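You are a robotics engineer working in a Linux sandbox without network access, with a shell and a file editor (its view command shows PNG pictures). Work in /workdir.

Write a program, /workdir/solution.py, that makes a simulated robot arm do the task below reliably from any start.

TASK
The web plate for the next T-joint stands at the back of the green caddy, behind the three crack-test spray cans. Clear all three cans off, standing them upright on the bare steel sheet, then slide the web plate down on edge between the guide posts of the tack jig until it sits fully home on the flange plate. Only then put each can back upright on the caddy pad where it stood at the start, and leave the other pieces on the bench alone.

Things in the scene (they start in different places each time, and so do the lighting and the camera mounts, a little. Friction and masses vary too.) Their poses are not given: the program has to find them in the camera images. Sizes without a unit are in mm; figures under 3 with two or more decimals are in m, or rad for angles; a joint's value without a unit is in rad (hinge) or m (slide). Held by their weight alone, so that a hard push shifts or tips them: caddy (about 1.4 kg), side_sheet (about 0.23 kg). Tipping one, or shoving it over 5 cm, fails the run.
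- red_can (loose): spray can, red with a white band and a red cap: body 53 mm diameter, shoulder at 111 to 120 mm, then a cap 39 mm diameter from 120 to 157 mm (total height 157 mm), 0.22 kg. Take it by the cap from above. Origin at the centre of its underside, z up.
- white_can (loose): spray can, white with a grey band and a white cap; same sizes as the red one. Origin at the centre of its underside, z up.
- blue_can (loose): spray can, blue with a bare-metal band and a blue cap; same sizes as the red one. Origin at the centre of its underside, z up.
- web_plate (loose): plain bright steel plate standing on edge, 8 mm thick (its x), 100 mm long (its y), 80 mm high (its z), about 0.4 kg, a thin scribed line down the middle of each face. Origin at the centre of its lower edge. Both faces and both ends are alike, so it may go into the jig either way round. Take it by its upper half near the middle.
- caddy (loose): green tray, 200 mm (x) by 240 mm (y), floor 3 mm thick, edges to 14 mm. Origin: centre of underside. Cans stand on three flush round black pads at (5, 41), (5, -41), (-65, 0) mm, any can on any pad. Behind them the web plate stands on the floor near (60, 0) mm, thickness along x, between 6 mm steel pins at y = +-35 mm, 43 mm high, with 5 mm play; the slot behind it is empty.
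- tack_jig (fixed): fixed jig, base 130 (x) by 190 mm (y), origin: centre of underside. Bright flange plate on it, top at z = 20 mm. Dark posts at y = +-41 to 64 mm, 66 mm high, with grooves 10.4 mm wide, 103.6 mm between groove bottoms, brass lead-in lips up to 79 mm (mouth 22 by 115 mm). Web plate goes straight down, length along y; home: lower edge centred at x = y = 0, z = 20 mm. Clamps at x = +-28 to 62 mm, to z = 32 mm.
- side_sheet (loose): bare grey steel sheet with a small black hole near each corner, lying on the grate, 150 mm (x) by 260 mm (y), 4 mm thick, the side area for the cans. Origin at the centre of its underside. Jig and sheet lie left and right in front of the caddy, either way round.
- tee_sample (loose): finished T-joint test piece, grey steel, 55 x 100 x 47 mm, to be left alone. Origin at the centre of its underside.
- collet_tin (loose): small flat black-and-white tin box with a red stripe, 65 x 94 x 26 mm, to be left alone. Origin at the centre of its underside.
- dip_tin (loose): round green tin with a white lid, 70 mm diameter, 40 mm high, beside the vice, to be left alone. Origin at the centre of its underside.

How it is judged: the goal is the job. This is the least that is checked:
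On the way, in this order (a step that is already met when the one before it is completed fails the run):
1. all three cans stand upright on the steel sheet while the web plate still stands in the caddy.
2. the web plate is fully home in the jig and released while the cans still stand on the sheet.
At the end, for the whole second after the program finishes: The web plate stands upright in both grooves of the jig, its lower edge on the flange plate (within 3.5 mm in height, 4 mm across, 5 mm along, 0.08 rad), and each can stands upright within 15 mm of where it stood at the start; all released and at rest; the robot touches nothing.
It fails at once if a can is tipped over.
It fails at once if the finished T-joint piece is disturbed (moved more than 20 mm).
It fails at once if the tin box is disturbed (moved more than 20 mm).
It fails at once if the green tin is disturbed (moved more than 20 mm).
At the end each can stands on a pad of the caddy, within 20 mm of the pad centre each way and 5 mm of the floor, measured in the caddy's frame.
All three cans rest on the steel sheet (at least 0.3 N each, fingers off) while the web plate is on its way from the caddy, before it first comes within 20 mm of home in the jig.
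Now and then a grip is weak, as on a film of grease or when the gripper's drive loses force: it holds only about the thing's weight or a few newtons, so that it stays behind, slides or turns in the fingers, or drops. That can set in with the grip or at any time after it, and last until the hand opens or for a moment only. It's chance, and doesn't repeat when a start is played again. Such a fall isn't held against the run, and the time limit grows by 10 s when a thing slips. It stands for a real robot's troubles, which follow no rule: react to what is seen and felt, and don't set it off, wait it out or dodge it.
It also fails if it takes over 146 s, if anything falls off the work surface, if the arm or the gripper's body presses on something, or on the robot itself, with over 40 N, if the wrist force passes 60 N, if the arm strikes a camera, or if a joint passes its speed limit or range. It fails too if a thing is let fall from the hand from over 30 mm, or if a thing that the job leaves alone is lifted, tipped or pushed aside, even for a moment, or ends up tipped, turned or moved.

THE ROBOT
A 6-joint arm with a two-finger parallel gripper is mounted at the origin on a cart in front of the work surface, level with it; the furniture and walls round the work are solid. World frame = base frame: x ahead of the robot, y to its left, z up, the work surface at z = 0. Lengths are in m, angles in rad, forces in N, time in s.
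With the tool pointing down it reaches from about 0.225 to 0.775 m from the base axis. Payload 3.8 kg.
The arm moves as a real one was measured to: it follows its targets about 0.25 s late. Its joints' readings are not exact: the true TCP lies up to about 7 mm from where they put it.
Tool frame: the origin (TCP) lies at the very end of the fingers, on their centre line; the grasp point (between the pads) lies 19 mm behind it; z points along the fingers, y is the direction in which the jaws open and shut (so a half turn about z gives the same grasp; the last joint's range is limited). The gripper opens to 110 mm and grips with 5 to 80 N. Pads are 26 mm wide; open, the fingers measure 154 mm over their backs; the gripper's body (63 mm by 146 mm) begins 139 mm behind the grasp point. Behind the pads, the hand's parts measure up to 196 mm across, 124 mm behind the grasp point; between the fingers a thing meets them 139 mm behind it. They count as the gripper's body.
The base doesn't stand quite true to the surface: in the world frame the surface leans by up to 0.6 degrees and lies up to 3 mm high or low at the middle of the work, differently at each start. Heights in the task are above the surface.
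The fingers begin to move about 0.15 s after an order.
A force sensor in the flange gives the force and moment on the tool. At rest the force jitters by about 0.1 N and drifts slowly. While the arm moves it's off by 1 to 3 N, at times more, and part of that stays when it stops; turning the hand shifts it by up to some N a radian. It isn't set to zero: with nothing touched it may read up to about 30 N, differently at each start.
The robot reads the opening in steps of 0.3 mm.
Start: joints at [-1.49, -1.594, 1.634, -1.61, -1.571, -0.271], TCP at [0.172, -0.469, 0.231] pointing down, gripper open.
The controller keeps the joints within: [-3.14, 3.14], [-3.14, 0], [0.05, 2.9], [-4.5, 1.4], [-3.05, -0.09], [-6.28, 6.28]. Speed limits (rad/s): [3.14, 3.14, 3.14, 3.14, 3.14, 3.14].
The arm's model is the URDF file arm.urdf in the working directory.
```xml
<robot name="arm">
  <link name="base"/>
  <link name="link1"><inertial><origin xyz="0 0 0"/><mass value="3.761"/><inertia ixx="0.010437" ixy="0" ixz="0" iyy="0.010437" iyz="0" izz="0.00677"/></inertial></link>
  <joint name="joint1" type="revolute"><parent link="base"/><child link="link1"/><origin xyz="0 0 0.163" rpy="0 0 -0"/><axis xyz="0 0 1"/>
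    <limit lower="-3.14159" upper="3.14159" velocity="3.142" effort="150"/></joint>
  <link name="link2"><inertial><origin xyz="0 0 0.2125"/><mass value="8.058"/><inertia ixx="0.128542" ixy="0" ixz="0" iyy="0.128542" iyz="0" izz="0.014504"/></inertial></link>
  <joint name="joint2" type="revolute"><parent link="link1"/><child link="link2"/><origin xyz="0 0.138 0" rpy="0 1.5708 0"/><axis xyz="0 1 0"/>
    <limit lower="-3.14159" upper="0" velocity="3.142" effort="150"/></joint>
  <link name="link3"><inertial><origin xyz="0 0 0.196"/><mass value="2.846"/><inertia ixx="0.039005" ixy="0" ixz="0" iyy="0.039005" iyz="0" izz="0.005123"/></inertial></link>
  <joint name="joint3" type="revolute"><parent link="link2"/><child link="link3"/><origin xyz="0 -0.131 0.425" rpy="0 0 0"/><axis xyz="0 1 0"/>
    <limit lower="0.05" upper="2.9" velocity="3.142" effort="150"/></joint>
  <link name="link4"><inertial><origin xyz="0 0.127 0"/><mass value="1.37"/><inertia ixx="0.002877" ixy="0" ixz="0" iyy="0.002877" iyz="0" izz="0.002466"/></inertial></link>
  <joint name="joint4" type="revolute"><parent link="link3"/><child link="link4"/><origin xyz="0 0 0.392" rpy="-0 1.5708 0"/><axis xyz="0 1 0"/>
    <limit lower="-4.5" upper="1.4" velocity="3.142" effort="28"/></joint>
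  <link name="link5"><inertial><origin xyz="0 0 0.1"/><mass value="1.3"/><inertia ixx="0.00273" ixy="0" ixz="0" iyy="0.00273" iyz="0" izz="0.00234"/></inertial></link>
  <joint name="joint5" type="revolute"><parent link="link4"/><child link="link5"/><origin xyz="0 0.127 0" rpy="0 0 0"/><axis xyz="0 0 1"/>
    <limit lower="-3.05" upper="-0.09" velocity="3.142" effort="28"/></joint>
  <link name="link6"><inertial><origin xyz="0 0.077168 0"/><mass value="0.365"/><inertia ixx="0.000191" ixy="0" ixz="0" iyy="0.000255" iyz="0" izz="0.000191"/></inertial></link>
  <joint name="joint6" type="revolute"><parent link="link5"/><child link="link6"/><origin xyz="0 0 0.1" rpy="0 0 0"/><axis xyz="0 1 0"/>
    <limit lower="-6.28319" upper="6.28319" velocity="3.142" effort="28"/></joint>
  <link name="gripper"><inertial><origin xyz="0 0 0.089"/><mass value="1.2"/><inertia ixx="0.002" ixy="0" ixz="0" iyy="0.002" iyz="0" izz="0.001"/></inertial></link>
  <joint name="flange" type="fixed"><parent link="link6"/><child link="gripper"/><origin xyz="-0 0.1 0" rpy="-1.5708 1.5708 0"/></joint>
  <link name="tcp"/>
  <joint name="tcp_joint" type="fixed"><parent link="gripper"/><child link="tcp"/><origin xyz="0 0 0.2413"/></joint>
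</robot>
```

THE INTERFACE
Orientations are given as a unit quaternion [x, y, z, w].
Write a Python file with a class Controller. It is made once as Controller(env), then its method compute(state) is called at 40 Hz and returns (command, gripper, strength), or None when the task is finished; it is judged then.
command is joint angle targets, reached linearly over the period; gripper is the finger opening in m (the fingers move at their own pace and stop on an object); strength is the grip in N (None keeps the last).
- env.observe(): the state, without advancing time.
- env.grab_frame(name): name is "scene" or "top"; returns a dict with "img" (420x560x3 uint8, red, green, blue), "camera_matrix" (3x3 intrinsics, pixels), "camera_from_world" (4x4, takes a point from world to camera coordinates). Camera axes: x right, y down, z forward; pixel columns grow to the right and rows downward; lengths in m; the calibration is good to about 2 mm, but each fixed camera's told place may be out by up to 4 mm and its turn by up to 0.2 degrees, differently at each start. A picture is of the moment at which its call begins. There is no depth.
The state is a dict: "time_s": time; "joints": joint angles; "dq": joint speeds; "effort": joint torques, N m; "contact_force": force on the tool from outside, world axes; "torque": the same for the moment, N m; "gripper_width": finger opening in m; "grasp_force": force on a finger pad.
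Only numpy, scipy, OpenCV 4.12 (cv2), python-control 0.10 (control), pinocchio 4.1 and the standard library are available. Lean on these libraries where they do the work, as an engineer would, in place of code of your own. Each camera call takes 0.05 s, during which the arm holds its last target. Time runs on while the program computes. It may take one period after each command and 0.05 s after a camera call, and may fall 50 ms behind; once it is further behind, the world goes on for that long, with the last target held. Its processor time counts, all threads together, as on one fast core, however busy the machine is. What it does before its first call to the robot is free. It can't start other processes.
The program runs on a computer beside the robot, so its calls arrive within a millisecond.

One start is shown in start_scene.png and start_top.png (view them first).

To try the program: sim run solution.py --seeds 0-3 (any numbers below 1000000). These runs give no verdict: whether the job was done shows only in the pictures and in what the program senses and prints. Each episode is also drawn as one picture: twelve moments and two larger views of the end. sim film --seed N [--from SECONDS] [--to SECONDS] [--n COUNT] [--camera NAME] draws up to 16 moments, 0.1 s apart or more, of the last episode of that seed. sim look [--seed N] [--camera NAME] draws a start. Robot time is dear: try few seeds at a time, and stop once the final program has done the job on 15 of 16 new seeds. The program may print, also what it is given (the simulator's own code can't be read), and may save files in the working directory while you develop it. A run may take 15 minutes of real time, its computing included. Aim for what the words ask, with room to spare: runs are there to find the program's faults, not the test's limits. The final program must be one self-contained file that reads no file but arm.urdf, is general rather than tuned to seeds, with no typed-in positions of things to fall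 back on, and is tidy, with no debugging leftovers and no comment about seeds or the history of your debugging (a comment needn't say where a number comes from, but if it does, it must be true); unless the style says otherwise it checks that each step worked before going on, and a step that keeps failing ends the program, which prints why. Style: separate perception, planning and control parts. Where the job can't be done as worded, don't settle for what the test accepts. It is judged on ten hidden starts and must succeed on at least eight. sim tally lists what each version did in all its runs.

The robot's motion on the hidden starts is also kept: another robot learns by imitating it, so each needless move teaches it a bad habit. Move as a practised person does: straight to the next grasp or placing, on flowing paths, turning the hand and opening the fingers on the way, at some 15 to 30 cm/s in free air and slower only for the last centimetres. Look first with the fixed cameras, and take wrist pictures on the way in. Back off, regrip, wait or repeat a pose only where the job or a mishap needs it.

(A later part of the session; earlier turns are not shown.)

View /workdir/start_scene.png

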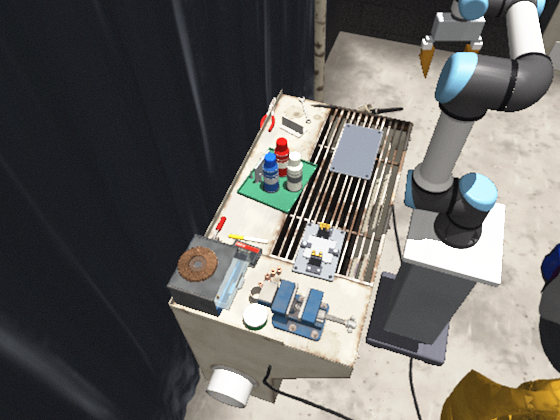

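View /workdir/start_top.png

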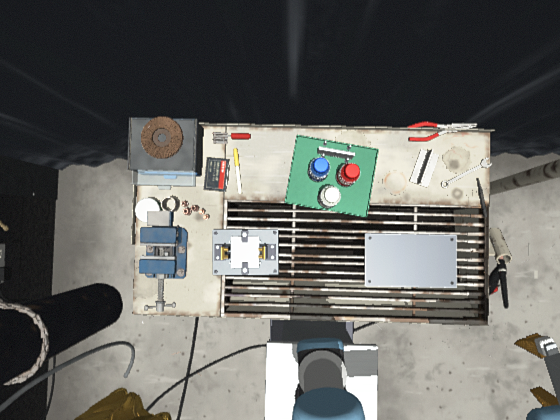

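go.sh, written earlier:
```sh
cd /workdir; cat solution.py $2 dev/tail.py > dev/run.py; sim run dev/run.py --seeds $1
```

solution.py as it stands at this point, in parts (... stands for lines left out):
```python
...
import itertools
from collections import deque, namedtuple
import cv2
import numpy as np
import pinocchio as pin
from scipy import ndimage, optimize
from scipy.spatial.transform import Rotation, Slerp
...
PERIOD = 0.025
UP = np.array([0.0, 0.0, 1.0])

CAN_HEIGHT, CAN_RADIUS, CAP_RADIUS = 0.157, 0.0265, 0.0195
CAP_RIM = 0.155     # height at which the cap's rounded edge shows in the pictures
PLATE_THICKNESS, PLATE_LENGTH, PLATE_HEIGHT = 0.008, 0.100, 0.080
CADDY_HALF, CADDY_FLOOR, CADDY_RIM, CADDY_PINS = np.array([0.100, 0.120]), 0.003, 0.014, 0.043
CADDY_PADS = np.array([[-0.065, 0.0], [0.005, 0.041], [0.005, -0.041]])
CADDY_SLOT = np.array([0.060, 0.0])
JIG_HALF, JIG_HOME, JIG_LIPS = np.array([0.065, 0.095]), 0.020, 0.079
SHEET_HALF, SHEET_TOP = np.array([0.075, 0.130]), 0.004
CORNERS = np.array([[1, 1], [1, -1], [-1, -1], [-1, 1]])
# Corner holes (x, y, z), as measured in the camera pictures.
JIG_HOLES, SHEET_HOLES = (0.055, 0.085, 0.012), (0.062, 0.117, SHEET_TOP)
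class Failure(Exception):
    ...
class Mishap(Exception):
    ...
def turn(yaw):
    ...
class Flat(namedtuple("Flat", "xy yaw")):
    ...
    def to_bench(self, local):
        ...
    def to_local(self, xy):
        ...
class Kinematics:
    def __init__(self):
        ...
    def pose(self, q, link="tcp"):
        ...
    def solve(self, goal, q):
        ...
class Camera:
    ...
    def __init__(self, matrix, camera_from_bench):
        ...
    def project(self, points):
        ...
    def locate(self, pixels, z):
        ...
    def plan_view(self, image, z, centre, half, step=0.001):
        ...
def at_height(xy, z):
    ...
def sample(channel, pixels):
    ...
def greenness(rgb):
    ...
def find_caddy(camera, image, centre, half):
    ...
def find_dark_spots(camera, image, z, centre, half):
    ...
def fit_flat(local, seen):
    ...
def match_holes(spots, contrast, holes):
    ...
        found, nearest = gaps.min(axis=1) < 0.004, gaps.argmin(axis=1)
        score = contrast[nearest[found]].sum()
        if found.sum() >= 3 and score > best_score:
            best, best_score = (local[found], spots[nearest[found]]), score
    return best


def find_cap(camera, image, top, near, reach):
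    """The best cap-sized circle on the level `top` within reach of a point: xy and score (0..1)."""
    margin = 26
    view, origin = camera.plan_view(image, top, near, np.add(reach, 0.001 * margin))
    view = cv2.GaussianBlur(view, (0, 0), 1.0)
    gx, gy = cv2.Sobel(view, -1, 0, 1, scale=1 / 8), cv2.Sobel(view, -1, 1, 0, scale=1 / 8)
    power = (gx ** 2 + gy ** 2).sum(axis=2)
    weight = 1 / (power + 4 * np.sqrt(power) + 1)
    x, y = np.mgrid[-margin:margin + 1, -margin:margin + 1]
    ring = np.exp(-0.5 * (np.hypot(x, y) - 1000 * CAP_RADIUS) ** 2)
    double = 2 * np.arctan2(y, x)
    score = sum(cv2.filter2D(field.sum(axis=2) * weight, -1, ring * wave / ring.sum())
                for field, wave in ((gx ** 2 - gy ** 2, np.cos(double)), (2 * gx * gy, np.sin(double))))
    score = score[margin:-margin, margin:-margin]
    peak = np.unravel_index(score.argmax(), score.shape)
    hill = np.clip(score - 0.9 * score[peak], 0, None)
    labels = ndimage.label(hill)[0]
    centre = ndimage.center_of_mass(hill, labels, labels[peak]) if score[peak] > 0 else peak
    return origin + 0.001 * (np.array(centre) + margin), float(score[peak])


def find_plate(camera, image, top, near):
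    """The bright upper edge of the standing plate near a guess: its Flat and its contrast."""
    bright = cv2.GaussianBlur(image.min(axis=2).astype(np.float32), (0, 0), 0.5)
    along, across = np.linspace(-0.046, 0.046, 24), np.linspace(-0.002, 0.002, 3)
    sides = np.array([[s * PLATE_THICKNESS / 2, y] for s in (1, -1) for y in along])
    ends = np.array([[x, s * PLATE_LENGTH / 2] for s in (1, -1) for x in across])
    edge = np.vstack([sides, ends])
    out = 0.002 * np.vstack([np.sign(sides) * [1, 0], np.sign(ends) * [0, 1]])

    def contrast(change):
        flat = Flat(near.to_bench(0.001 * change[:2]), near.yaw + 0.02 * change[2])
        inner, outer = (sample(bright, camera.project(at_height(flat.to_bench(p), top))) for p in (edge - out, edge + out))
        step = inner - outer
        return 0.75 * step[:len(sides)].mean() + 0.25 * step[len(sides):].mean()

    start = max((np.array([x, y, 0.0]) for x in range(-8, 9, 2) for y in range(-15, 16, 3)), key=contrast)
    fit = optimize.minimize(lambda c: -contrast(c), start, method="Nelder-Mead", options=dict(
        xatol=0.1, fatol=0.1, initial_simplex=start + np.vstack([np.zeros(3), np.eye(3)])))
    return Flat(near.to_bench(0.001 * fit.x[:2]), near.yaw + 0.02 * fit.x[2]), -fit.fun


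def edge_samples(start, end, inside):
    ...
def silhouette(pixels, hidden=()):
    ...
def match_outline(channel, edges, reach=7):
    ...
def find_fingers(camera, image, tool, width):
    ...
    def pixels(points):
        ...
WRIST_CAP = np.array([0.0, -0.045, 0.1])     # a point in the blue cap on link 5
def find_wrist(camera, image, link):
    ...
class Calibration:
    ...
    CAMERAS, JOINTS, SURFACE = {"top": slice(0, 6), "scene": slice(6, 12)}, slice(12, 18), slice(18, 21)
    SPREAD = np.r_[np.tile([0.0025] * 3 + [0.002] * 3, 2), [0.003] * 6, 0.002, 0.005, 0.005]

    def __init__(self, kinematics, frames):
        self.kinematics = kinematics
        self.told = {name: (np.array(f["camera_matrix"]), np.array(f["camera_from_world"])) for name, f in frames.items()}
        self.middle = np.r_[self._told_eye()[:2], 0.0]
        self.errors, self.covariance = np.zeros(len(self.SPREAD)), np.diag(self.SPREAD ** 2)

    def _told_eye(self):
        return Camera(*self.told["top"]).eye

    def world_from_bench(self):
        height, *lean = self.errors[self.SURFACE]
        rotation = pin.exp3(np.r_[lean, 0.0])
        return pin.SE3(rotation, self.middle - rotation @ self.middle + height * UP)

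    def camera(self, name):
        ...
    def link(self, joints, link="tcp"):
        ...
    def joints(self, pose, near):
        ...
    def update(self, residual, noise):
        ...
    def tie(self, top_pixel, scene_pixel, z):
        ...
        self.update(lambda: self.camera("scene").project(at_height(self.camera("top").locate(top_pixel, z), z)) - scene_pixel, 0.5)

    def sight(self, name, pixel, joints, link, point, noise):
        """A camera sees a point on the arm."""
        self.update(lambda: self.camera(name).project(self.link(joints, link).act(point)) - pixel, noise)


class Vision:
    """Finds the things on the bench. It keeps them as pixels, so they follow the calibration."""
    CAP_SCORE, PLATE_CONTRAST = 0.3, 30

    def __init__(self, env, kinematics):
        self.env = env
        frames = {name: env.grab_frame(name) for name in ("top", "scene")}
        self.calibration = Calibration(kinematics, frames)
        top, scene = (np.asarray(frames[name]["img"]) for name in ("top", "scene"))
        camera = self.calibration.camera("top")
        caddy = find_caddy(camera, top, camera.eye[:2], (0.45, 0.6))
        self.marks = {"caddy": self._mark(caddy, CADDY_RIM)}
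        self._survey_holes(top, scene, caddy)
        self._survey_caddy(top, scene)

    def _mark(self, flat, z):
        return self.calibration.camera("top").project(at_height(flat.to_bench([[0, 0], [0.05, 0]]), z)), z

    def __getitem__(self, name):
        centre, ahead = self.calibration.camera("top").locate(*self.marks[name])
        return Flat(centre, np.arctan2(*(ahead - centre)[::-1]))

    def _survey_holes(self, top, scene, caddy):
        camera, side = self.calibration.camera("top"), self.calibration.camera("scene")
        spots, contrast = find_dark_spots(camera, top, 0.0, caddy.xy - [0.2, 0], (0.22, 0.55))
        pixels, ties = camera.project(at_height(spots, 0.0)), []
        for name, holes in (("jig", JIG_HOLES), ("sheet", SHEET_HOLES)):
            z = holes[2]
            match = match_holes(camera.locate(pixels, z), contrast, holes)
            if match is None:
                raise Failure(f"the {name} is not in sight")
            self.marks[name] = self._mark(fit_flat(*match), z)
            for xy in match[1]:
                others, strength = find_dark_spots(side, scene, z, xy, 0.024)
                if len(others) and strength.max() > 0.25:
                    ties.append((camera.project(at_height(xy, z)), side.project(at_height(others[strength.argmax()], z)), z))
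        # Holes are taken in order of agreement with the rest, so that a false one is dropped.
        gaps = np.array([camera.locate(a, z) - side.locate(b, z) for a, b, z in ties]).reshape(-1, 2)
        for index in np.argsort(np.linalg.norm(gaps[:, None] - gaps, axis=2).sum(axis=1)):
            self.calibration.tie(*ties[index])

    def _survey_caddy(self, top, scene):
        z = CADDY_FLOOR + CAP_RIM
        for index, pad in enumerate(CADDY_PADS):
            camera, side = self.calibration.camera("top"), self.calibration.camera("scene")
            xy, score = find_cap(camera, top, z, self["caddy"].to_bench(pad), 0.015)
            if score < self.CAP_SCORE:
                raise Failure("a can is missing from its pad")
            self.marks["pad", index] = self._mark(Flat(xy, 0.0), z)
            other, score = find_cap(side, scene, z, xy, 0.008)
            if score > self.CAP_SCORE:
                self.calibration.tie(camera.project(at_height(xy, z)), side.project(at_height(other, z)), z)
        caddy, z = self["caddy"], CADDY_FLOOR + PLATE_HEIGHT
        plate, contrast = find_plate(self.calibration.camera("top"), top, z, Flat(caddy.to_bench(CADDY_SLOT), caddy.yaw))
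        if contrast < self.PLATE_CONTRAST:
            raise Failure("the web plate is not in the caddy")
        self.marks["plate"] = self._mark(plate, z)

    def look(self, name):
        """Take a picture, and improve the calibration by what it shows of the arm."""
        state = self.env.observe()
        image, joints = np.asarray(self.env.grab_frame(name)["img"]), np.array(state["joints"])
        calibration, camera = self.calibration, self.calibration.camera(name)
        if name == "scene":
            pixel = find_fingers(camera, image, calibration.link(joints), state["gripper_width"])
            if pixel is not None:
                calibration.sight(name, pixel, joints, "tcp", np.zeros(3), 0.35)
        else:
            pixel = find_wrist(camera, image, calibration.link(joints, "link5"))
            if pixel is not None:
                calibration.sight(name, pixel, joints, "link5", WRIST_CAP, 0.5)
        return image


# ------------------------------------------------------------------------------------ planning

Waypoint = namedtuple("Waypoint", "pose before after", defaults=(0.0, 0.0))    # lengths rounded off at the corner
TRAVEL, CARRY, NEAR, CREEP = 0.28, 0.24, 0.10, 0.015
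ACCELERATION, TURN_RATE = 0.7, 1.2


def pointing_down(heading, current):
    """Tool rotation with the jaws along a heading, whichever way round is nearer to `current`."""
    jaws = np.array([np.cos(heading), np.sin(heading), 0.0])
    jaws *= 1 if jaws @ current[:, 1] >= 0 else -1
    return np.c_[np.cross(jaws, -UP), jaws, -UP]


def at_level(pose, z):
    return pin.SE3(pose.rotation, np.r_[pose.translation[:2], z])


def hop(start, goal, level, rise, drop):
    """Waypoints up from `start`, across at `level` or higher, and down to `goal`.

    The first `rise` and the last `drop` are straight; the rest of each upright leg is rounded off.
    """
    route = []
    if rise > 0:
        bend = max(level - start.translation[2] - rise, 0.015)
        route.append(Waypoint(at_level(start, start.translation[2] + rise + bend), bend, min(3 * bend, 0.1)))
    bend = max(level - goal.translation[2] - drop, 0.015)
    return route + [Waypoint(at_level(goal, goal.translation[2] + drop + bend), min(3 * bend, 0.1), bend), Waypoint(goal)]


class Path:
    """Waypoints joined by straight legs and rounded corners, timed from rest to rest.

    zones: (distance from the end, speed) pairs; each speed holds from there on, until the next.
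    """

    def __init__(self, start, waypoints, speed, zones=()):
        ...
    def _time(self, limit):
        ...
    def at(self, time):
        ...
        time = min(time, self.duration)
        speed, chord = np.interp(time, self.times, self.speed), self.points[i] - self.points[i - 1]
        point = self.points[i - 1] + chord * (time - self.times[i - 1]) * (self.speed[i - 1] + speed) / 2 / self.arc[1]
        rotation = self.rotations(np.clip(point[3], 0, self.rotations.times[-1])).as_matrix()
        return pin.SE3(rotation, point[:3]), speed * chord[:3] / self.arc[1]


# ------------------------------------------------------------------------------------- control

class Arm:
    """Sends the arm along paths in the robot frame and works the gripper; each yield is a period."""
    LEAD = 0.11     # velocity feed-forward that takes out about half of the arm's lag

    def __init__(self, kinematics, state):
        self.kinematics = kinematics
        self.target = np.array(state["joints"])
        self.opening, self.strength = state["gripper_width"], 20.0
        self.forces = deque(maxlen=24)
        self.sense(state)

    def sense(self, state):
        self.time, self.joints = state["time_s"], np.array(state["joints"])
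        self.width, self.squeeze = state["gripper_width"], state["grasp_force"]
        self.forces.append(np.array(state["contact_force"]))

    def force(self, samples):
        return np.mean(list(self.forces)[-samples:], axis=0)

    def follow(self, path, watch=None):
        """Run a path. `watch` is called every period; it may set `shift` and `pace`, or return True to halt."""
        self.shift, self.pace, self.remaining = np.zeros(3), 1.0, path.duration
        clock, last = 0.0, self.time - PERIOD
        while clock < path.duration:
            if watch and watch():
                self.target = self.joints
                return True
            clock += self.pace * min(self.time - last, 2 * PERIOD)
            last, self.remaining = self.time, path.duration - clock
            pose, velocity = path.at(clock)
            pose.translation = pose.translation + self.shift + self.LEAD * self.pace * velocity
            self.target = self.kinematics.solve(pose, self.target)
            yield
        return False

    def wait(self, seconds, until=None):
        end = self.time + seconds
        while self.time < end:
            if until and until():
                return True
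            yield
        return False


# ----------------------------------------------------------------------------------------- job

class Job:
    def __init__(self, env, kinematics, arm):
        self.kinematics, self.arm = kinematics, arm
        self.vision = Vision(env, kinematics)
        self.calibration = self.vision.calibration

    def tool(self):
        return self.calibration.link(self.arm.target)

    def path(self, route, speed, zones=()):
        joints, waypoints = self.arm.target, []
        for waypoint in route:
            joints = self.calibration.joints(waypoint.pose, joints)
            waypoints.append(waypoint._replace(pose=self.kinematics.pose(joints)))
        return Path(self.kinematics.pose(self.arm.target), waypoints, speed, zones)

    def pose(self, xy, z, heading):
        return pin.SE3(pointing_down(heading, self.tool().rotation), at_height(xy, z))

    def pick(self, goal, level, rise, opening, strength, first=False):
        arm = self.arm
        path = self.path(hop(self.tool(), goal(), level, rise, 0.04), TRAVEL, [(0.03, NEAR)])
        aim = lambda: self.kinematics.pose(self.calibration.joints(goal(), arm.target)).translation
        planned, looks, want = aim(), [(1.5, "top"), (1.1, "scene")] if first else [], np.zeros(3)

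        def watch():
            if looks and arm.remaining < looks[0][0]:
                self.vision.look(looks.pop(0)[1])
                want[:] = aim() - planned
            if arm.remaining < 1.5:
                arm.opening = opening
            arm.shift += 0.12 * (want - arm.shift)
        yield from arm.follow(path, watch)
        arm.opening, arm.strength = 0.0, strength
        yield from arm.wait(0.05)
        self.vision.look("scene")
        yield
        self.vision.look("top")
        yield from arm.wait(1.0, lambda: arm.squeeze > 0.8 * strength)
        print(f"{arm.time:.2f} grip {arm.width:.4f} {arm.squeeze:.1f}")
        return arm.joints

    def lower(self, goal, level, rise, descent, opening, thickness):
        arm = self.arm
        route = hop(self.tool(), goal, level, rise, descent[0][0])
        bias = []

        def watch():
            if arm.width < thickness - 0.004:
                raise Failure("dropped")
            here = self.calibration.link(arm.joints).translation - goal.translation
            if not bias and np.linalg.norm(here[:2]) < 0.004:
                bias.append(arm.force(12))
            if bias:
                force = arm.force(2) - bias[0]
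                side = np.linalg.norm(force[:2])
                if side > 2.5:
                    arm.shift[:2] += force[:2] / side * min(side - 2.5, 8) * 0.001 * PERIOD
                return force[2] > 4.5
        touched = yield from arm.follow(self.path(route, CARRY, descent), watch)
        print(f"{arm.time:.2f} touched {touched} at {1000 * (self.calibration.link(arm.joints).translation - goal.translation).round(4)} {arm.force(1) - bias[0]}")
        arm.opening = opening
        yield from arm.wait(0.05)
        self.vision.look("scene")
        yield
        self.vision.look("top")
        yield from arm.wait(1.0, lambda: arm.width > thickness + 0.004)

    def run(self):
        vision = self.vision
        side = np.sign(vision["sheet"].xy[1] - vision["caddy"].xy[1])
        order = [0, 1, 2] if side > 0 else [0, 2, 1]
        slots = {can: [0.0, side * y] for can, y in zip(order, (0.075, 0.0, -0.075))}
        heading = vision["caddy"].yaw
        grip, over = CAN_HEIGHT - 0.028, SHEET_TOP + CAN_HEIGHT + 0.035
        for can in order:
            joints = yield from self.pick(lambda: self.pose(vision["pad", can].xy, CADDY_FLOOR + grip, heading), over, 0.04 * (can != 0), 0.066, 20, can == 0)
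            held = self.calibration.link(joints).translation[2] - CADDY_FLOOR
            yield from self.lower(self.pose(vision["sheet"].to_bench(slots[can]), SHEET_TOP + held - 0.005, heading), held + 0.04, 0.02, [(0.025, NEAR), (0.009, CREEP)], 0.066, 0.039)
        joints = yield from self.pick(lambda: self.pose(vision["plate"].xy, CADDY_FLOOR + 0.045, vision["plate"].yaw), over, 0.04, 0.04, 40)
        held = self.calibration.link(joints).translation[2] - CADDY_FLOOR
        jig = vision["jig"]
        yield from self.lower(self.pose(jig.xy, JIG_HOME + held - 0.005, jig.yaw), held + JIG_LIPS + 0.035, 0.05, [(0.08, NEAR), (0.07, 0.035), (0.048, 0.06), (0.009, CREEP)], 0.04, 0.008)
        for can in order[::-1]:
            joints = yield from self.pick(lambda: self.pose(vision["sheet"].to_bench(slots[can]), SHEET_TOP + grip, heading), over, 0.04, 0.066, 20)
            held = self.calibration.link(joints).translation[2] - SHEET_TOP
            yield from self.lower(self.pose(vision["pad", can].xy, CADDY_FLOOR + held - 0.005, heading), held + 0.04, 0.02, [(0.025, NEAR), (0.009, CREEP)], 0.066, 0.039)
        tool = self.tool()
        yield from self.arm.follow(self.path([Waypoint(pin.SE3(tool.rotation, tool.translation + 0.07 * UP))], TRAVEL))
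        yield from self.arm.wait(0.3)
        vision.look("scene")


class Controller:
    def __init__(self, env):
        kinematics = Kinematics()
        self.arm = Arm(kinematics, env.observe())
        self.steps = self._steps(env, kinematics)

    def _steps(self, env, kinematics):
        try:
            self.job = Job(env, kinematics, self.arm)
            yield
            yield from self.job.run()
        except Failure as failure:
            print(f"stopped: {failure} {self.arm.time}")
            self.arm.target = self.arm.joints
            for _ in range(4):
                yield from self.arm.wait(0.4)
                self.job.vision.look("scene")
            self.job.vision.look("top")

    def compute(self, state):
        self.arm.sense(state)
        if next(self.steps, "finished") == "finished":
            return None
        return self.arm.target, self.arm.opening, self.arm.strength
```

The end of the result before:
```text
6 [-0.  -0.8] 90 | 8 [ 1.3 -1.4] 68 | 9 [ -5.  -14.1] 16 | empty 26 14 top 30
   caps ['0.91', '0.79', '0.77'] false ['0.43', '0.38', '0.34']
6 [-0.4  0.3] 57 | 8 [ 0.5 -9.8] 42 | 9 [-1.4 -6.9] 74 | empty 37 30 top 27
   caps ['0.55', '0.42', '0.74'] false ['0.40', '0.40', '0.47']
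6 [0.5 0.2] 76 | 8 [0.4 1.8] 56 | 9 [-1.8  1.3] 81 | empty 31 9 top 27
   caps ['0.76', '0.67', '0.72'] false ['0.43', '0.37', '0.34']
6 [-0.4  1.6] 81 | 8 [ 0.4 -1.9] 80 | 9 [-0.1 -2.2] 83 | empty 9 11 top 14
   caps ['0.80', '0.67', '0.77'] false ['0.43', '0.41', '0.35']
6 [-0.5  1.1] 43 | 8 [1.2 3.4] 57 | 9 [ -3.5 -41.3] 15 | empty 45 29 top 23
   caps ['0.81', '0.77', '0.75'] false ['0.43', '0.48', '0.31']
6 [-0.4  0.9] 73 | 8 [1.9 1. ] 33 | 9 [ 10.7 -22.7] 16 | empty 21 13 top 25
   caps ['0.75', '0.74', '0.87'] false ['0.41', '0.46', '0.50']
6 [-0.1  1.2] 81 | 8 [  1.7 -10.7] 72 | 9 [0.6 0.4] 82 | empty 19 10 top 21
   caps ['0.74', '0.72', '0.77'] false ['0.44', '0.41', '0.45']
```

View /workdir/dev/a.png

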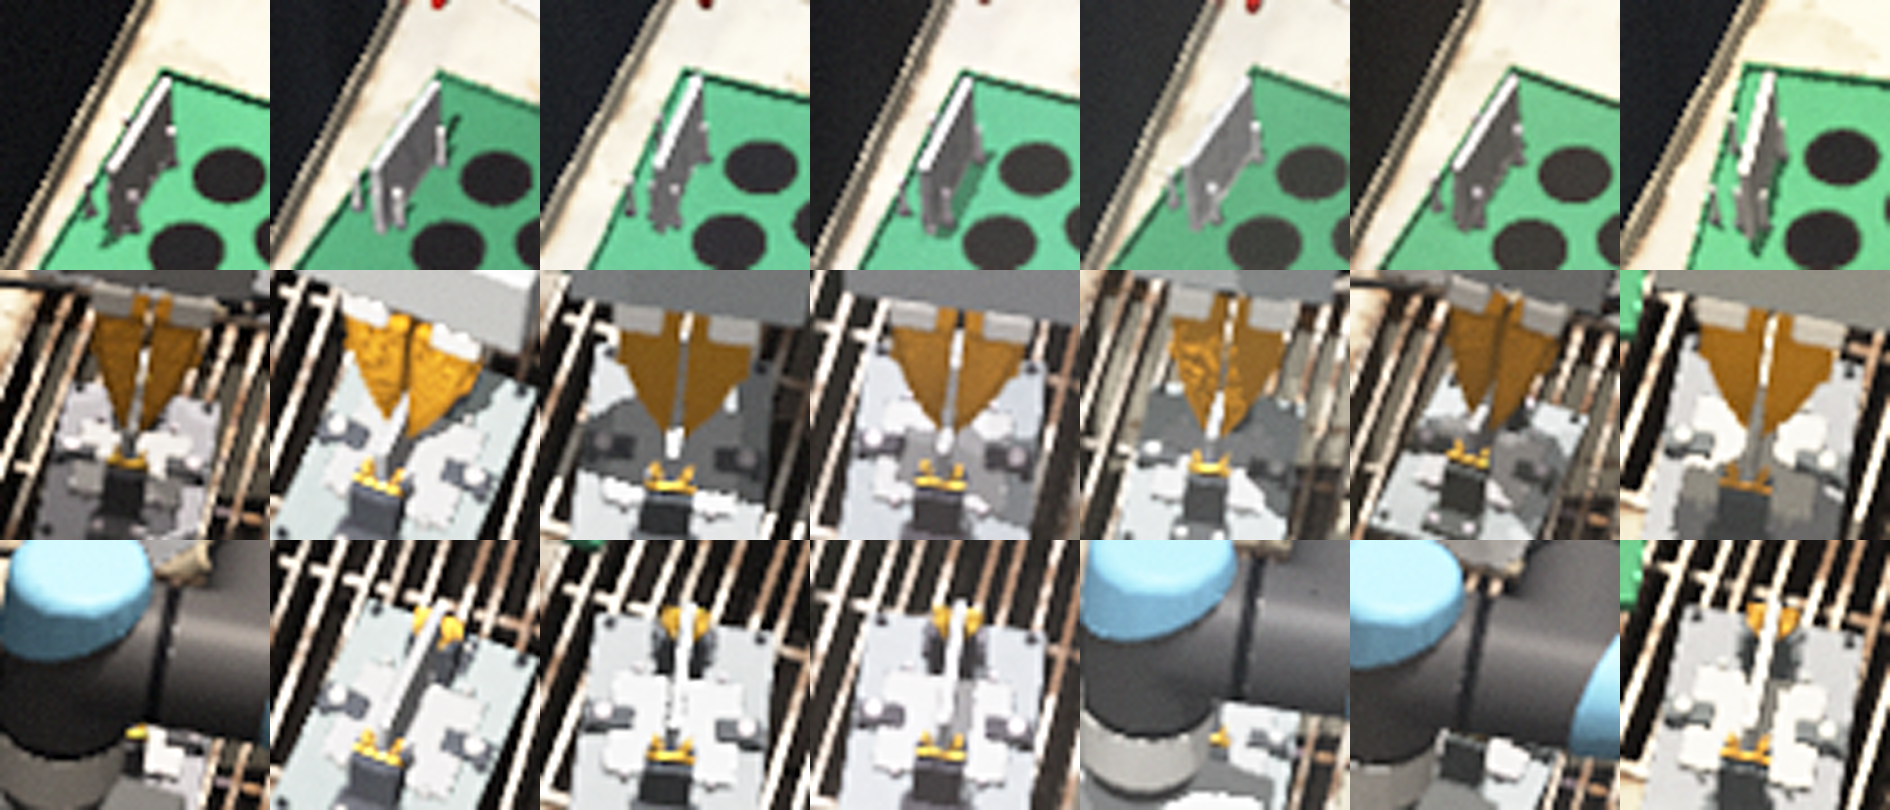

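```bash
cd /workdir; python - <<'E'
s=open('solution.py').read()

# ---- vision
a=s.index("class Vision:");b=s.index("# ------------------------------------------------------------------------------------ planning")
s=s[:a]+'''class Vision:
    """Finds the things on the bench. It keeps them as top-camera pixels, so they follow the calibration."""
    CAP_LIKELY, CAP_SURE, PLATE_SURE = 0.35, 0.55, 40

    def __init__(self, env, kinematics):
        self.env, self.marks = env, {}
        frames = {name: env.grab_frame(name) for name in ("top", "scene")}
        self.calibration = Calibration(kinematics, frames)
        self.images = {name: np.asarray(frame["img"]) for name, frame in frames.items()}
        camera, image = self._view("top")
        self.mark("caddy", find_caddy(camera, image, camera.eye[:2], (0.45, 0.6)), CADDY_RIM)
        self._survey_holes()
        self._survey_caddy()

    def __getitem__(self, name):
        centre, ahead = self.calibration.camera("top").locate(*self.marks[name])
        return Flat(centre, np.arctan2(*(ahead - centre)[::-1]))

    def mark(self, name, flat, z):
        self.marks[name] = self.calibration.camera("top").project(at_height(flat.to_bench([[0, 0], [0.05, 0]]), z)), z

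    def _view(self, name):
        return self.calibration.camera(name), self.images[name]

    def _survey_holes(self):
        """Find the jig and the sheet, in front of the caddy, and tie the cameras together at their holes."""
        (top, top_image), (scene, scene_image) = self._view("top"), self._view("scene")
        spots, contrast = find_dark_spots(top, top_image, 0.0, self["caddy"].xy - [0.2, 0], (0.22, 0.55))
        pixels, ties = top.project(at_height(spots, 0.0)), []
        for name, holes in (("jig", JIG_HOLES), ("sheet", SHEET_HOLES)):
            z = holes[2]
            match = match_holes(top.locate(pixels, z), contrast, holes)
            if match is None:
                raise Failure(f"the {name} is not in sight")
            self.mark(name, fit_flat(*match), z)
            for xy in match[1]:
                others, strength = find_dark_spots(scene, scene_image, z, xy, 0.024)
                if len(others) and strength.max() > 0.25:
                    ties.append((top.project(at_height(xy, z)), scene.project(at_height(others[strength.argmax()], z)), z))
        # The holes that agree best with the rest go in first, so that a false one is dropped.
        gaps = np.array([top.locate(a, z) - scene.locate(b, z) for a, b, z in ties]).reshape(-1, 2)
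        for index in np.argsort(np.linalg.norm(gaps[:, None] - gaps, axis=2).sum(axis=1)):
            self.calibration.tie(*ties[index])

    def _survey_caddy(self):
        z = CADDY_FLOOR + CAP_RIM
        for name, pad in CADDY_PADS.items():
            (top, top_image), (scene, scene_image) = self._view("top"), self._view("scene")
            xy, score = find_cap(top, top_image, z, self["caddy"].to_bench(pad), 0.015)
            if score < self.CAP_LIKELY:
                raise Failure(f"the {name} is not on its pad")
            for key in (name, (name, "start")):
                self.mark(key, Flat(xy, self["caddy"].yaw), z)
            other, score = find_cap(scene, scene_image, z, xy, 0.008)
            if score > self.CAP_LIKELY:
                self.calibration.tie(top.project(at_height(xy, z)), scene.project(at_height(other, z)), z)
        if not self.see_plate_in_caddy("top"):
            raise Failure("the web plate is not in the caddy")
        self.marks[PLATE, "start"] = self.marks[PLATE]

    def look(self, name):
        """Take a picture, and improve the calibration by what it shows of the arm."""
        state = self.env.observe()
        self.images[name] = np.asarray(self.env.grab_frame(name)["img"])
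        joints, calibration = np.array(state["joints"]), self.calibration
        if name == "scene":
            link, point, noise = "tcp", np.zeros(3), 0.35
            pixel = find_fingers(*self._view(name), calibration.link(joints), state["gripper_width"])
        else:
            link, point, noise = "link5", WRIST_CAP, 0.5
            pixel = find_wrist(*self._view(name), calibration.link(joints, link))
        if pixel is not None:
            calibration.sight(name, pixel, joints, link, point, noise)

    def see_plate_in_caddy(self, camera):
        """Whether the last picture shows the plate standing in its slot; if so it is marked there."""
        caddy, z = self["caddy"], CADDY_FLOOR + PLATE_HEIGHT
        plate, contrast = find_plate(*self._view(camera), z, Flat(caddy.to_bench(CADDY_SLOT), caddy.yaw))
        seen = contrast > self.PLATE_SURE and np.all(np.abs(caddy.to_local(plate.xy) - CADDY_SLOT) < (0.008, 0.03))
        if seen:
            self.mark(PLATE, plate, z)
        return seen

    def see_can(self, name, floor, reach, least):
        """Whether the last scene picture shows a can standing near its mark; if so it is marked anew."""
        xy, score = find_cap(*self._view("scene"), floor + CAP_RIM, self[name].xy, reach)
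        return score > least and self._claim(name, xy, floor)

    def search_can(self, name):
        """The same for the whole work area, with both cameras and the arm out of the way."""
        middle, z = np.mean([self[n].xy for n in ("caddy", "jig", "sheet")], axis=0), CADDY_FLOOR + CAP_RIM
        maps = [cap_scores(*self._view(camera), z, middle, (0.3, 0.45)) for camera in ("top", "scene")]
        origin, score = maps[0][1], np.minimum(maps[0][0], cv2.dilate(maps[1][0], np.ones((11, 11))))
        for other in set(CADDY_PADS) - {name}:
            cv2.circle(score, [int(v) for v in 1000 * (self[other].xy - origin)[::-1]], 40, 0.0, -1)
        xy = origin + 0.001 * np.array(np.unravel_index(score.argmax(), score.shape))
        return score.max() > 0.45 and self._claim(name, find_cap(*self._view("top"), z, xy, 0.006)[0], CADDY_FLOOR)

    def _claim(self, name, xy, floor):
        free = all(np.linalg.norm(xy - self[other].xy) > 1.5 * CAN_RADIUS for other in CADDY_PADS if other != name)
        if free:
            self.mark(name, Flat(xy, self["caddy"].yaw), floor + CAP_RIM)
        return free


'''+s[b:]
a=s.index("def find_cap(");b=s.index("def find_plate(")
s=s[:a]+'''def cap_scores(camera, image, z, centre, half):
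    """Millimetre map of how well the edges on the level z make a cap-sized circle (0..1), and its first xy."""
    margin = 26
    view, origin = camera.plan_view(image, z, centre, np.add(half, 0.001 * margin))
    view = cv2.GaussianBlur(view, (0, 0), 1.0)
    gx, gy = cv2.Sobel(view, -1, 0, 1, scale=1 / 8), cv2.Sobel(view, -1, 1, 0, scale=1 / 8)
    power = (gx ** 2 + gy ** 2).sum(axis=2)
    weight = 1 / (power + 4 * np.sqrt(power) + 1)
    x, y = np.mgrid[-margin:margin + 1, -margin:margin + 1]
    ring = np.exp(-0.5 * (np.hypot(x, y) - 1000 * CAP_RADIUS) ** 2)
    double = 2 * np.arctan2(y, x)       # doubled angles: a cap may be lighter or darker than its ground
    score = sum(cv2.filter2D(field.sum(axis=2) * weight, -1, ring * wave / ring.sum())
                for field, wave in ((gx ** 2 - gy ** 2, np.cos(double)), (2 * gx * gy, np.sin(double))))
    return score[margin:-margin, margin:-margin], origin + 0.001 * margin


def find_cap(camera, image, z, near, reach):
    """The best cap within reach of a point: its xy and its score."""
    score, origin = cap_scores(camera, image, z, near, reach)
    peak = np.unravel_index(score.argmax(), score.shape)
    hill = np.clip(score - score[peak] + 0.07, 0, None)
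    labels = ndimage.label(hill)[0]
    return origin + 0.001 * np.array(ndimage.center_of_mass(hill, labels, labels[peak])), score[peak]


'''+s[b:]
s=s.replace('CADDY_PADS = np.array([[-0.065, 0.0], [0.005, 0.041], [0.005, -0.041]])','CADDY_PADS = {"front can": (-0.065, 0.0), "left can": (0.005, 0.041), "right can": (0.005, -0.041)}\nPLATE = "web plate"')
s=s.replace("""        self.middle = np.r_[self._told_eye()[:2], 0.0]
""","""        self.middle = at_height(Camera(*self.told["top"]).eye[:2], 0.0)
""").replace("""    def _told_eye(self):
        return Camera(*self.told["top"]).eye

""","")

# ---- planning
a=s.index("def hop(");b=s.index("class Path:")
s=s[:a]+'''def distance_to_segment(points, a, b):
    along = np.clip((points - a) @ (b - a) / max((b - a) @ (b - a), 1e-12), 0, 1)
    return np.linalg.norm(points - a - np.outer(along, b - a), axis=1)


class Planner:
    """Chooses the order of the moves, the grasps and the routes, from where Vision has the things."""
    SHEET_PITCH, MARGIN, HEADROOM, LONGEST_BEND = 0.075, 0.008, 0.026, 0.1

    def __init__(self, vision):
        self.vision = vision

    def clearing_order(self):
        """(can, place across the sheet) pairs, such that no can has to pass another, out or back."""
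        left = self.vision["sheet"].xy[1] > self.vision["caddy"].xy[1]
        cans = ["front can", "left can", "right can"] if left else ["front can", "right can", "left can"]
        return list(zip(cans, self.SHEET_PITCH * np.array([1, 0, -1]) * (1 if left else -1)))

    def over(self, name, half, xy):
        return np.all(np.abs(self.vision[name].to_local(xy)) < half)

    def floor(self, xy):
        for name, half, z in (("caddy", CADDY_HALF, CADDY_FLOOR), ("sheet", SHEET_HALF, SHEET_TOP), ("jig", JIG_HALF, JIG_HOLES[2])):
            if self.over(name, half, xy):
                return z
        return 0.0

    def obstacles(self, carried):
        """Upright cylinders as rows of x, y, radius, top."""
        vision, row = self.vision, np.outer(np.linspace(-0.04, 0.04, 5), [0, 1])
        discs = [[*vision["jig"].xy, 0.08, JIG_LIPS]]
        discs += [[*xy, 0.012, CADDY_PINS] for xy in vision["caddy"].to_bench(CADDY_SLOT + row)]
        discs += [[*vision[can].xy, CAN_RADIUS, self.floor(vision[can].xy) + CAN_HEIGHT] for can in CADDY_PADS if can != carried]
        if carried != PLATE:
            discs += [[*xy, 0.012, vision.marks[PLATE][1]] for xy in vision[PLATE].to_bench(row)]
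        return np.array(discs)

    def jaw_heading(self, name, place):
        """The heading nearest to the place's own at which the open fingers keep clear of the other cans."""
        if name == PLATE:
            return place.yaw
        others = np.array([self.vision[can].xy for can in CADDY_PADS if can != name])

        def room(heading):
            reach = turn(heading) @ [0.045, 0]
            return min(distance_to_segment(others, place.xy - reach, place.xy + reach).min(), 0.045)
        return max(place.yaw + np.pi / 8 * np.array([0, 1, -1, 2, -2, 3, -3, 4]), key=room)

    def route(self, start, goal, carried=None, hang=0.0):
        """Waypoints up, across and down; `hang` is how far a carried thing reaches below the TCP."""
        radius = {None: 0.06, PLATE: PLATE_LENGTH / 2}.get(carried, CAN_RADIUS) + self.MARGIN
        discs = self.obstacles(carried)

        def clear(a, b):
            near = distance_to_segment(discs[:, :2], a, b) < discs[:, 2] + radius
            return discs[near, 3].max(initial=CADDY_RIM) + hang + self.MARGIN

        a, b = start.translation[:2], goal.translation[:2]
        distance = np.linalg.norm(b - a)
        ahead = (b - a) * min(self.LONGEST_BEND / max(distance, 1e-6), 1)
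        level = clear(a, b) + min(self.HEADROOM, 0.3 * distance)
        route = []
        if start.translation[2] < level:
            bend = level - max(clear(a, a + ahead), start.translation[2])
            route.append(Waypoint(at_level(start, level), bend, min(3 * bend, self.LONGEST_BEND)))
        if goal.translation[2] < level:
            bend = level - max(clear(b - ahead, b), goal.translation[2])
            route.append(Waypoint(at_level(goal, level), min(3 * bend, self.LONGEST_BEND), bend))
        return route + [Waypoint(goal)]


'''+s[b:]

a=s.index("# ------------------------------------------------------------------------------------- control")
s=s[:a]+'''# ------------------------------------------------------------------------------------- control

class Arm:
    """Sends the arm along paths in the robot frame and works the gripper; each yield is one period."""
    LEAD = 0.11                 # velocity feed-forward that takes out about half of the arm's lag
    OPENING, STRENGTH = 0.066, 20.0
    KNOCK = 10.0                # sudden change of force that stops a free move

    def __init__(self, kinematics, state):
        self.kinematics = kinematics
        self.target, self.opening = np.array(state["joints"]), self.OPENING
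        self.shift, self.remaining = np.zeros(3), 0.0
        self.forces = deque(maxlen=16)
        self.sense(state)

    def sense(self, state):
        self.time, self.joints, self.rates = state["time_s"], np.array(state["joints"]), np.array(state["dq"])
        self.width, self.squeeze = state["gripper_width"], state["grasp_force"]
        self.forces.append(np.array(state["contact_force"]))

    def force(self, samples):
        return np.mean(list(self.forces)[-samples:], axis=0)

    def knocked(self):
        return np.linalg.norm(self.force(1) - self.force(16)) > self.KNOCK

    def give_way(self, force):
        """Shift the path sideways with a sideways force."""
        size = np.linalg.norm(force[:2])
        self.shift[:2] += force[:2] / max(size, 1e-6) * np.clip(size - 3.0, 0, 8) * 0.001 * PERIOD

    def follow(self, path, watch):
        """Run a path. `watch` is called each period and may move `shift`; if it names an event, the arm halts."""
        self.shift, self.remaining = np.zeros(3), path.duration
        last = self.time - PERIOD
        while self.remaining > 0:
            event = watch()
            if event:
                self.target = self.joints + (self.LEAD * self.rates if event == "lost" else 0)
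                return event
            self.remaining -= min(self.time - last, 2 * PERIOD)
            last = self.time
            pose, velocity = path.at(path.duration - self.remaining)
            pose.translation = pose.translation + self.shift + self.LEAD * velocity
            self.target = self.kinematics.solve(pose, self.target)
            yield
        return None

    def wait(self, seconds, until=lambda: False):
        end = self.time + seconds
        while self.time < end and not until():
            yield


# ----------------------------------------------------------------------------------------- job

Grasp = namedtuple("Grasp", "height thickness")     # TCP above the thing's underside; size between the pads
CAN_GRASP, PLATE_GRASP = Grasp(CAN_HEIGHT - 0.028, 2 * CAP_RADIUS), Grasp(PLATE_HEIGHT - 0.035, PLATE_THICKNESS)


class Job:
    ATTEMPTS = 4
    TOUCH = 4.5         # upward force that means contact
    LEEWAY = 0.006      # how far from the expected height a contact may come

    def __init__(self, env, kinematics, arm):
        self.kinematics, self.arm = kinematics, arm
        self.vision = Vision(env, kinematics)
        self.calibration, self.planner = self.vision.calibration, Planner(self.vision)
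        self.lookout, self.hand_seen = self.tool(), False

    def run(self):
        vision, order = self.vision, self.planner.clearing_order()
        for can, across in order:
            yield from self.move_can(can, lambda: Flat(vision["sheet"].to_bench([0, across]), vision["caddy"].yaw))
        yield from self.seat_plate()
        for can, _ in reversed(order):
            yield from self.move_can(can, lambda: vision[can, "start"])
        yield from self.withdraw()

    # Steps, each checked and tried again after a mishap.

    def attempts(self, name, step, recover):
        for _ in range(self.ATTEMPTS):
            try:
                return (yield from step())
            except Mishap as mishap:
                print(f"{self.arm.time:.1f} s: {name}: {mishap}")
                if (yield from recover()):
                    return
        raise Failure(f"the {name} could not be moved in {self.ATTEMPTS} attempts")

    def move_can(self, can, place):
        vision, planner = self.vision, self.planner

        def step():
            hang = yield from self.pick(can, CAN_GRASP)
            floor = planner.floor(place().xy)
            event, height = yield from self.carry(can, place(), floor, hang, [(0.025, NEAR), (self.LEEWAY, CREEP)])
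            if event != "lost" and height > CAN_HEIGHT - CAN_GRASP.height:
                yield from self.put_back(can, hang)
                raise Mishap("something is in the way")
            vision.mark(can, Flat(self.tool().translation[:2], place().yaw), floor + CAP_RIM)
            yield from self.release()
            if event != "touch" or height > self.LEEWAY:
                raise Mishap("it slipped in the fingers")

        def recover():
            yield from self.find_can(can)
            return np.linalg.norm(vision[can].xy - place().xy) < 0.006
        yield from self.attempts(can, step, recover)

    def find_can(self, can):
        vision = self.vision
        yield from self.arm.wait(0.5)
        vision.look("scene")
        if not vision.see_can(can, self.planner.floor(vision[can].xy), 0.06, vision.CAP_SURE):
            yield from self.stand_clear()
            if not vision.search_can(can):
                raise Failure(f"the {can} is nowhere to be seen standing")

    def seat_plate(self):
        vision, planner = self.vision, self.planner
        depth = PLATE_HEIGHT - PLATE_GRASP.height
        lips = JIG_LIPS - JIG_HOME

        def step():
            hang = yield from self.pick(PLATE, PLATE_GRASP)
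            zones = [(lips + 0.02, NEAR), (lips + 0.004, 0.04), (lips - 0.016, 0.06), (self.LEEWAY, CREEP)]
            event, height = yield from self.carry(PLATE, vision["jig"], JIG_HOME, hang, zones)
            if event != "lost" and height > depth:
                yield from self.put_back(PLATE, hang)
                raise Mishap("it does not enter the grooves")
            if planner.over("jig", JIG_HALF, self.tool().translation[:2]):
                vision.mark(PLATE, vision["jig"], JIG_HOME + PLATE_HEIGHT)
            yield from self.release()
            if event != "touch" or height > self.LEEWAY:
                raise Mishap("it slipped in the fingers")

        def recover():
            yield from self.arm.wait(0.5)
            if planner.over("jig", JIG_HALF, vision[PLATE].xy) and (yield from self.press_home()):
                return True
            vision.look("scene")
            if not vision.see_plate_in_caddy("scene"):
                yield from self.stand_clear()
                if not vision.see_plate_in_caddy("top"):
                    raise Failure("the web plate stands neither in the jig nor in the caddy")
            return False
        yield from self.attempts(PLATE, step, recover)

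    def press_home(self):
        """Press on the plate's upper edge with shut fingers; true if the edge is at its home height."""
        arm, jig, top = self.arm, self.vision["jig"], JIG_HOME + PLATE_HEIGHT
        above = self.pose(jig, top + PLATE_HEIGHT - PLATE_GRASP.height + 0.005)
        yield from self.travel(self.planner.route(self.tool(), above))
        arm.opening = 0.0
        yield from arm.wait(1.0, lambda: arm.width < 0.002)
        bias = arm.force(8)
        path = self.path([Waypoint(at_level(above, top - self.LEEWAY))], CREEP)
        event = yield from arm.follow(path, lambda: "touch" if arm.force(2)[2] - bias[2] > self.TOUCH else None)
        height = self.tool().translation[2] - top
        arm.opening = arm.OPENING
        if event and height > self.LEEWAY:
            raise Failure(f"the web plate is stuck {1000 * height:.0f} mm short of home")
        return bool(event)

    def withdraw(self):
        tool = self.tool()
        clear = at_level(tool, tool.translation[2] + 0.08)
        back = pin.SE3(tool.rotation, clear.translation - [0.08, 0, 0])
        yield from self.travel([Waypoint(clear, 0.04, 0.07), Waypoint(back)])
        yield from self.arm.wait(0.2)
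        self.vision.look("scene")
        for can in CADDY_PADS:
            if not self.vision.see_can(can, CADDY_FLOOR, 0.01, self.vision.CAP_LIKELY):
                print(f"the {can} cannot be seen on its pad")

    # Motions.

    def tool(self):
        return self.calibration.link(self.arm.target)

    def pose(self, place, z):
        return pin.SE3(pointing_down(place.yaw, self.tool().rotation), at_height(place.xy, z))

    def grasp_pose(self, name, place, z):
        return self.pose(Flat(place.xy, self.planner.jaw_heading(name, place)), z)

    def in_robot_frame(self, pose):
        return self.kinematics.pose(self.calibration.joints(pose, self.arm.target))

    def path(self, route, speed, zones=()):
        waypoints = [w._replace(pose=self.in_robot_frame(w.pose)) for w in route]
        return Path(self.kinematics.pose(self.arm.target), waypoints, speed, zones)

    def travel(self, route):
        if (yield from self.arm.follow(self.path(route, TRAVEL), self.arm.knocked)):
            raise Failure("the hand ran into something")

    def stand_clear(self):
        yield from self.travel(self.planner.route(self.tool(), self.lookout))
        yield from self.arm.wait(0.2)
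        for camera in ("top", "scene"):
            self.vision.look(camera)

    def pick(self, name, grasp):
        """Go to a thing and grip it; returns how far it reaches below the TCP."""
        arm, vision = self.arm, self.vision
        floor = self.planner.floor(vision[name].xy)

        def goal():
            return self.grasp_pose(name, vision[name], floor + grasp.height)

        def watch():
            """On the first way in, both cameras sight the hand and the path is bent to suit."""
            if looks and arm.remaining < looks[0][0]:
                vision.look(looks.pop(0)[1])
                correction[:] = self.in_robot_frame(goal()).translation - planned
            arm.shift += 0.12 * (correction - arm.shift)
            return arm.knocked()

        looks = [] if self.hand_seen else [(1.5, "top"), (1.1, "scene")]
        self.hand_seen, planned, correction = True, self.in_robot_frame(goal()).translation, np.zeros(3)
        if (yield from arm.follow(self.path(self.planner.route(self.tool(), goal()), TRAVEL, [(0.03, NEAR)]), watch)):
            raise Mishap("the fingers met something on the way in")
        arm.opening = 0.0
        for camera in ("scene", "top"):
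            yield
            vision.look(camera)
        yield from arm.wait(1.0, lambda: arm.squeeze > 0.8 * arm.STRENGTH)
        if abs(arm.width - grasp.thickness + 0.002) > 0.004:
            yield from self.release()
            raise Mishap("the fingers did not shut on it")
        return self.tool().translation[2] - floor

    def carry(self, name, place, floor, hang, zones):
        """Carry the held thing to a place and lower it by feel.

        Returns what ended the move ("touch", "knock", "lost" or None) and the thing's height above the floor.
        """
        arm, width, bias = self.arm, self.arm.width, None
        goal = self.grasp_pose(name, place, floor + hang - self.LEEWAY)

        def watch():
            nonlocal bias
            if arm.width < width - 0.003:
                return "lost"
            if bias is None:
                if np.linalg.norm(self.calibration.link(arm.joints).translation[:2] - place.xy) < 0.004:
                    bias = arm.force(12)
                return "knock" if arm.knocked() else None
            force = arm.force(2) - bias
            arm.give_way(force)
            return "touch" if force[2] > self.TOUCH else None

        route = self.planner.route(self.tool(), goal, name, hang)
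        event = yield from arm.follow(self.path(route, CARRY, [(d + self.LEEWAY, v) for d, v in zones]), watch)
        return event, self.tool().translation[2] - floor - hang

    def put_back(self, name, hang):
        """Stand the held thing where it was picked up."""
        place = self.vision[name]
        yield from self.carry(name, place, self.planner.floor(place.xy), hang, [(0.06, 0.04), (self.LEEWAY, CREEP)])
        yield from self.release()

    def release(self):
        arm, width = self.arm, self.arm.width
        arm.opening = arm.OPENING
        yield
        self.vision.look("scene")
        yield from arm.wait(2.0, lambda: arm.width > width + 0.006)
        if arm.width < width + 0.006:
            raise Failure("the fingers do not open")


class Controller:
    def __init__(self, env):
        kinematics = Kinematics()
        self.arm = Arm(kinematics, env.observe())
        self.steps = self._steps(env, kinematics)

    def _steps(self, env, kinematics):
        try:
            self.job = Job(env, kinematics, self.arm)
            yield
            yield from self.job.run()
            print("done")
        except Failure as failure:
            print(f"stopped: {failure}")

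    def compute(self, state):
        self.arm.sense(state)
        if next(self.steps, "finished") == "finished":
            return None
        return self.arm.target, self.arm.opening, self.arm.STRENGTH
'''
open('solution.py','w').write(s)
E
cat >> dev/tail.py <<'E'
_carry=Job.carry
def _c(s,*a):
    t=s.arm.time;r=yield from _carry(s,*a);print(f'   {t:.1f}-{s.arm.time:.1f} {a[0]} {r[0]} {r[1]*1000:.1f} shift {np.round(s.arm.shift[:2]*1000,1)}');return r
Job.carry=_c
_fc=find_cap
def find_cap(*a):
    r=_fc(*a)
    if a[-1] not in(.015,.008): print(f'   cap {r[1]:.2f} off {np.round(1000*(r[0]-a[3]),1)}')
    return r
E
sh dev/go.sh 7-14
```

```text
seed 7: ran (26.62 s)
  peaks (forces smoothed over 0.04 s; joint_speed as a share of its limit): {'wrist_N': 18.8, 'joint_speed': 0.32}
  printed:
       3.6-6.1 front can touch 0.5 shift [0. 0.]
       8.8-11.3 left can touch -0.9 shift [0. 0.]
       14.1-16.4 right can touch -0.7 shift [0. 0.]
       19.4-22.6 web plate touch 40.9 shift [-0. -0.]
       22.6-22.6 web plate knock 57.9 shift [0. 0.]
    22.8 s: web plate: it does not enter the grooves
    stopped: the web plate stands neither in the jig nor in the caddy
    log 4893_1146
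seed 8: ran (45.45 s, 0.12 s of it while the program computed)
  peaks (forces smoothed over 0.04 s; joint_speed as a share of its limit): {'wrist_N': 20.41, 'joint_speed': 0.31}
  printed:
       3.8-6.6 front can touch 0.5 shift [0. 0.]
       9.7-12.3 right can touch 0.8 shift [0. 0.]
       15.4-18.0 left can touch 0.6 shift [0. 0.]
       21.2-25.1 web plate touch -0.5 shift [0. 0.]
       28.1-30.9 left can touch -0.3 shift [0. 0.]
       33.9-36.6 right can touch -0.5 shift [0. 0.]
       39.7-42.7 front can touch -1.1 shift [0. 0.]
       cap 0.59 off [-0.9  0.5]
       cap 0.75 off [-0.7  0.5]
       cap 0.77 off [-0.2  2.5]
    done
    log 4730_1231
seed 9: ran (43.58 s, 0.05 s of it while the program computed)
  peaks (forces smoothed over 0.04 s; joint_speed as a share of its limit): {'wrist_N': 19.66, 'joint_speed': 0.24}
  printed:
       3.5-6.2 front can touch 0.3 shift [0. 0.]
       9.2-11.7 left can touch 0.9 shift [0. 0.]
       14.7-17.2 right can touch 0.4 shift [0. 0.]
       20.2-23.9 web plate touch 3.7 shift [0. 0.]
       26.9-29.5 right can touch -0.0 shift [0. 0.]
       32.5-35.0 left can touch -0.3 shift [0. 0.]
       38.0-40.8 front can touch -0.1 shift [0. 0.]
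       cap 0.79 off [-0.7  1. ]
       cap 0.72 off [-0.9  0.7]
       cap 0.56 off [-0.4 -0.2]
    done
    log 4749_1136
seed 10: ran (44.3 s)
  peaks (forces smoothed over 0.04 s; joint_speed as a share of its limit): {'wrist_N': 17.27, 'joint_speed': 0.27}
  printed:
       3.6-6.5 front can touch 0.1 shift [0. 0.]
       9.4-11.9 right can touch 0.3 shift [0. 0.]
       14.9-17.5 left can touch 0.1 shift [0. 0.]
       20.6-24.5 web plate touch 0.1 shift [0. 0.]
       27.6-30.1 left can touch 0.3 shift [0. 0.]
       33.1-35.7 right can touch -0.0 shift [0. 0.]
       38.6-41.5 front can touch -0.6 shift [0. 0.]
       cap 0.63 off [-0.8  2.8]
       cap 0.81 off [-0.8  0.5]
       cap 0.75 off [-0.9  2.7]
    done
    log 4912_1068
seed 11: ran (45.2 s)
  peaks (forces smoothed over 0.04 s; joint_speed as a share of its limit): {'wrist_N': 20.58, 'joint_speed': 0.26}
  printed:
       3.3-6.3 front can touch -1.3 shift [0. 0.]
       9.4-12.2 left can touch -1.8 shift [0. 0.]
       15.3-18.1 right can touch -2.0 shift [0. 0.]
       21.3-25.2 web plate touch -2.0 shift [0. 0.]
       28.4-30.9 right can touch 2.2 shift [0. 0.]
       34.0-36.5 left can touch 2.1 shift [0. 0.]
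       39.6-42.4 front can touch 1.7 shift [0. 0.]
       cap 0.56 off [-0.7 -1.5]
       cap 0.70 off [-0.2  1.7]
       cap 0.70 off [-1.1  0.7]
    done
    log 4662_1176
seed 12: ran (44.43 s, 0.1 s of it while the program computed)
  peaks (forces smoothed over 0.04 s; joint_speed as a share of its limit): {'wrist_N': 17.36, 'joint_speed': 0.28}
  printed:
       3.8-6.6 front can touch 0.3 shift [0. 0.]
       9.5-12.1 right can touch -0.6 shift [0. 0.]
       15.1-17.7 left can touch -0.6 shift [0. 0.]
       20.8-24.7 web plate touch -2.7 shift [0. 0.]
       27.8-30.3 left can touch 1.0 shift [0. 0.]
       33.3-35.8 right can touch 0.8 shift [0. 0.]
       38.8-41.6 front can touch -0.5 shift [0. 0.]
       cap 0.69 off [0.5 1.4]
       cap 0.83 off [-0.7 -1.1]
       cap 0.55 off [0.3 0.3]
    done
    log 4660_1132
seed 13: ran (44.98 s)
  peaks (forces smoothed over 0.04 s; joint_speed as a share of its limit): {'wrist_N': 17.25, 'joint_speed': 0.27}
  printed:
       3.6-6.5 front can touch -0.3 shift [0. 0.]
       9.5-12.1 right can touch 0.1 shift [0. 0.]
       15.2-17.9 left can touch -0.0 shift [0. 0.]
       21.0-24.9 web plate touch -0.2 shift [0. 0.]
       28.1-30.7 left can touch 0.4 shift [0. 0.]
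       33.8-36.4 right can touch 0.2 shift [0. 0.]
       39.3-42.2 front can touch 0.1 shift [0. 0.]
       cap 0.48 off [-1.6  2.3]
       cap 0.75 off [0.4 0.6]
       cap 0.80 off [-0.8  2.5]
    done
    log 5010_962
seed 14: ran (43.53 s)
  peaks (forces smoothed over 0.04 s; joint_speed as a share of its limit): {'wrist_N': 15.94, 'joint_speed': 0.23}
  printed:
       3.4-6.0 front can touch 0.8 shift [0. 0.]
       8.9-11.5 right can touch -0.3 shift [0. 0.]
       14.4-16.9 left can touch -0.3 shift [0. 0.]
       20.0-24.1 web plate touch -2.8 shift [0. 0.]
       27.2-29.7 left can touch 0.6 shift [0. 0.]
       32.6-35.1 right can touch 0.5 shift [0. 0.]
       38.0-40.7 front can touch -0.7 shift [0. 0.]
       cap 0.44 off [-1.2 -2. ]
       cap 0.58 off [-0.3  0.5]
       cap 0.73 off [-1.6 -0.4]
    done
    log 4632_1136
seed 7 drawn, picture: /workdir/pics/film_28_7.png
seed 8 drawn, picture: /workdir/pics/film_28_8.png
seed 9 drawn, picture: /workdir/pics/film_28_9.png
seed 10 drawn, picture: /workdir/pics/film_28_10.png
seed 11 drawn, picture: /workdir/pics/film_28_11.png
seed 12 drawn, picture: /workdir/pics/film_28_12.png
seed 13 drawn, picture: /workdir/pics/film_28_13.png
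seed 14 drawn, picture: /workdir/pics/film_28_14.png
8 run
```

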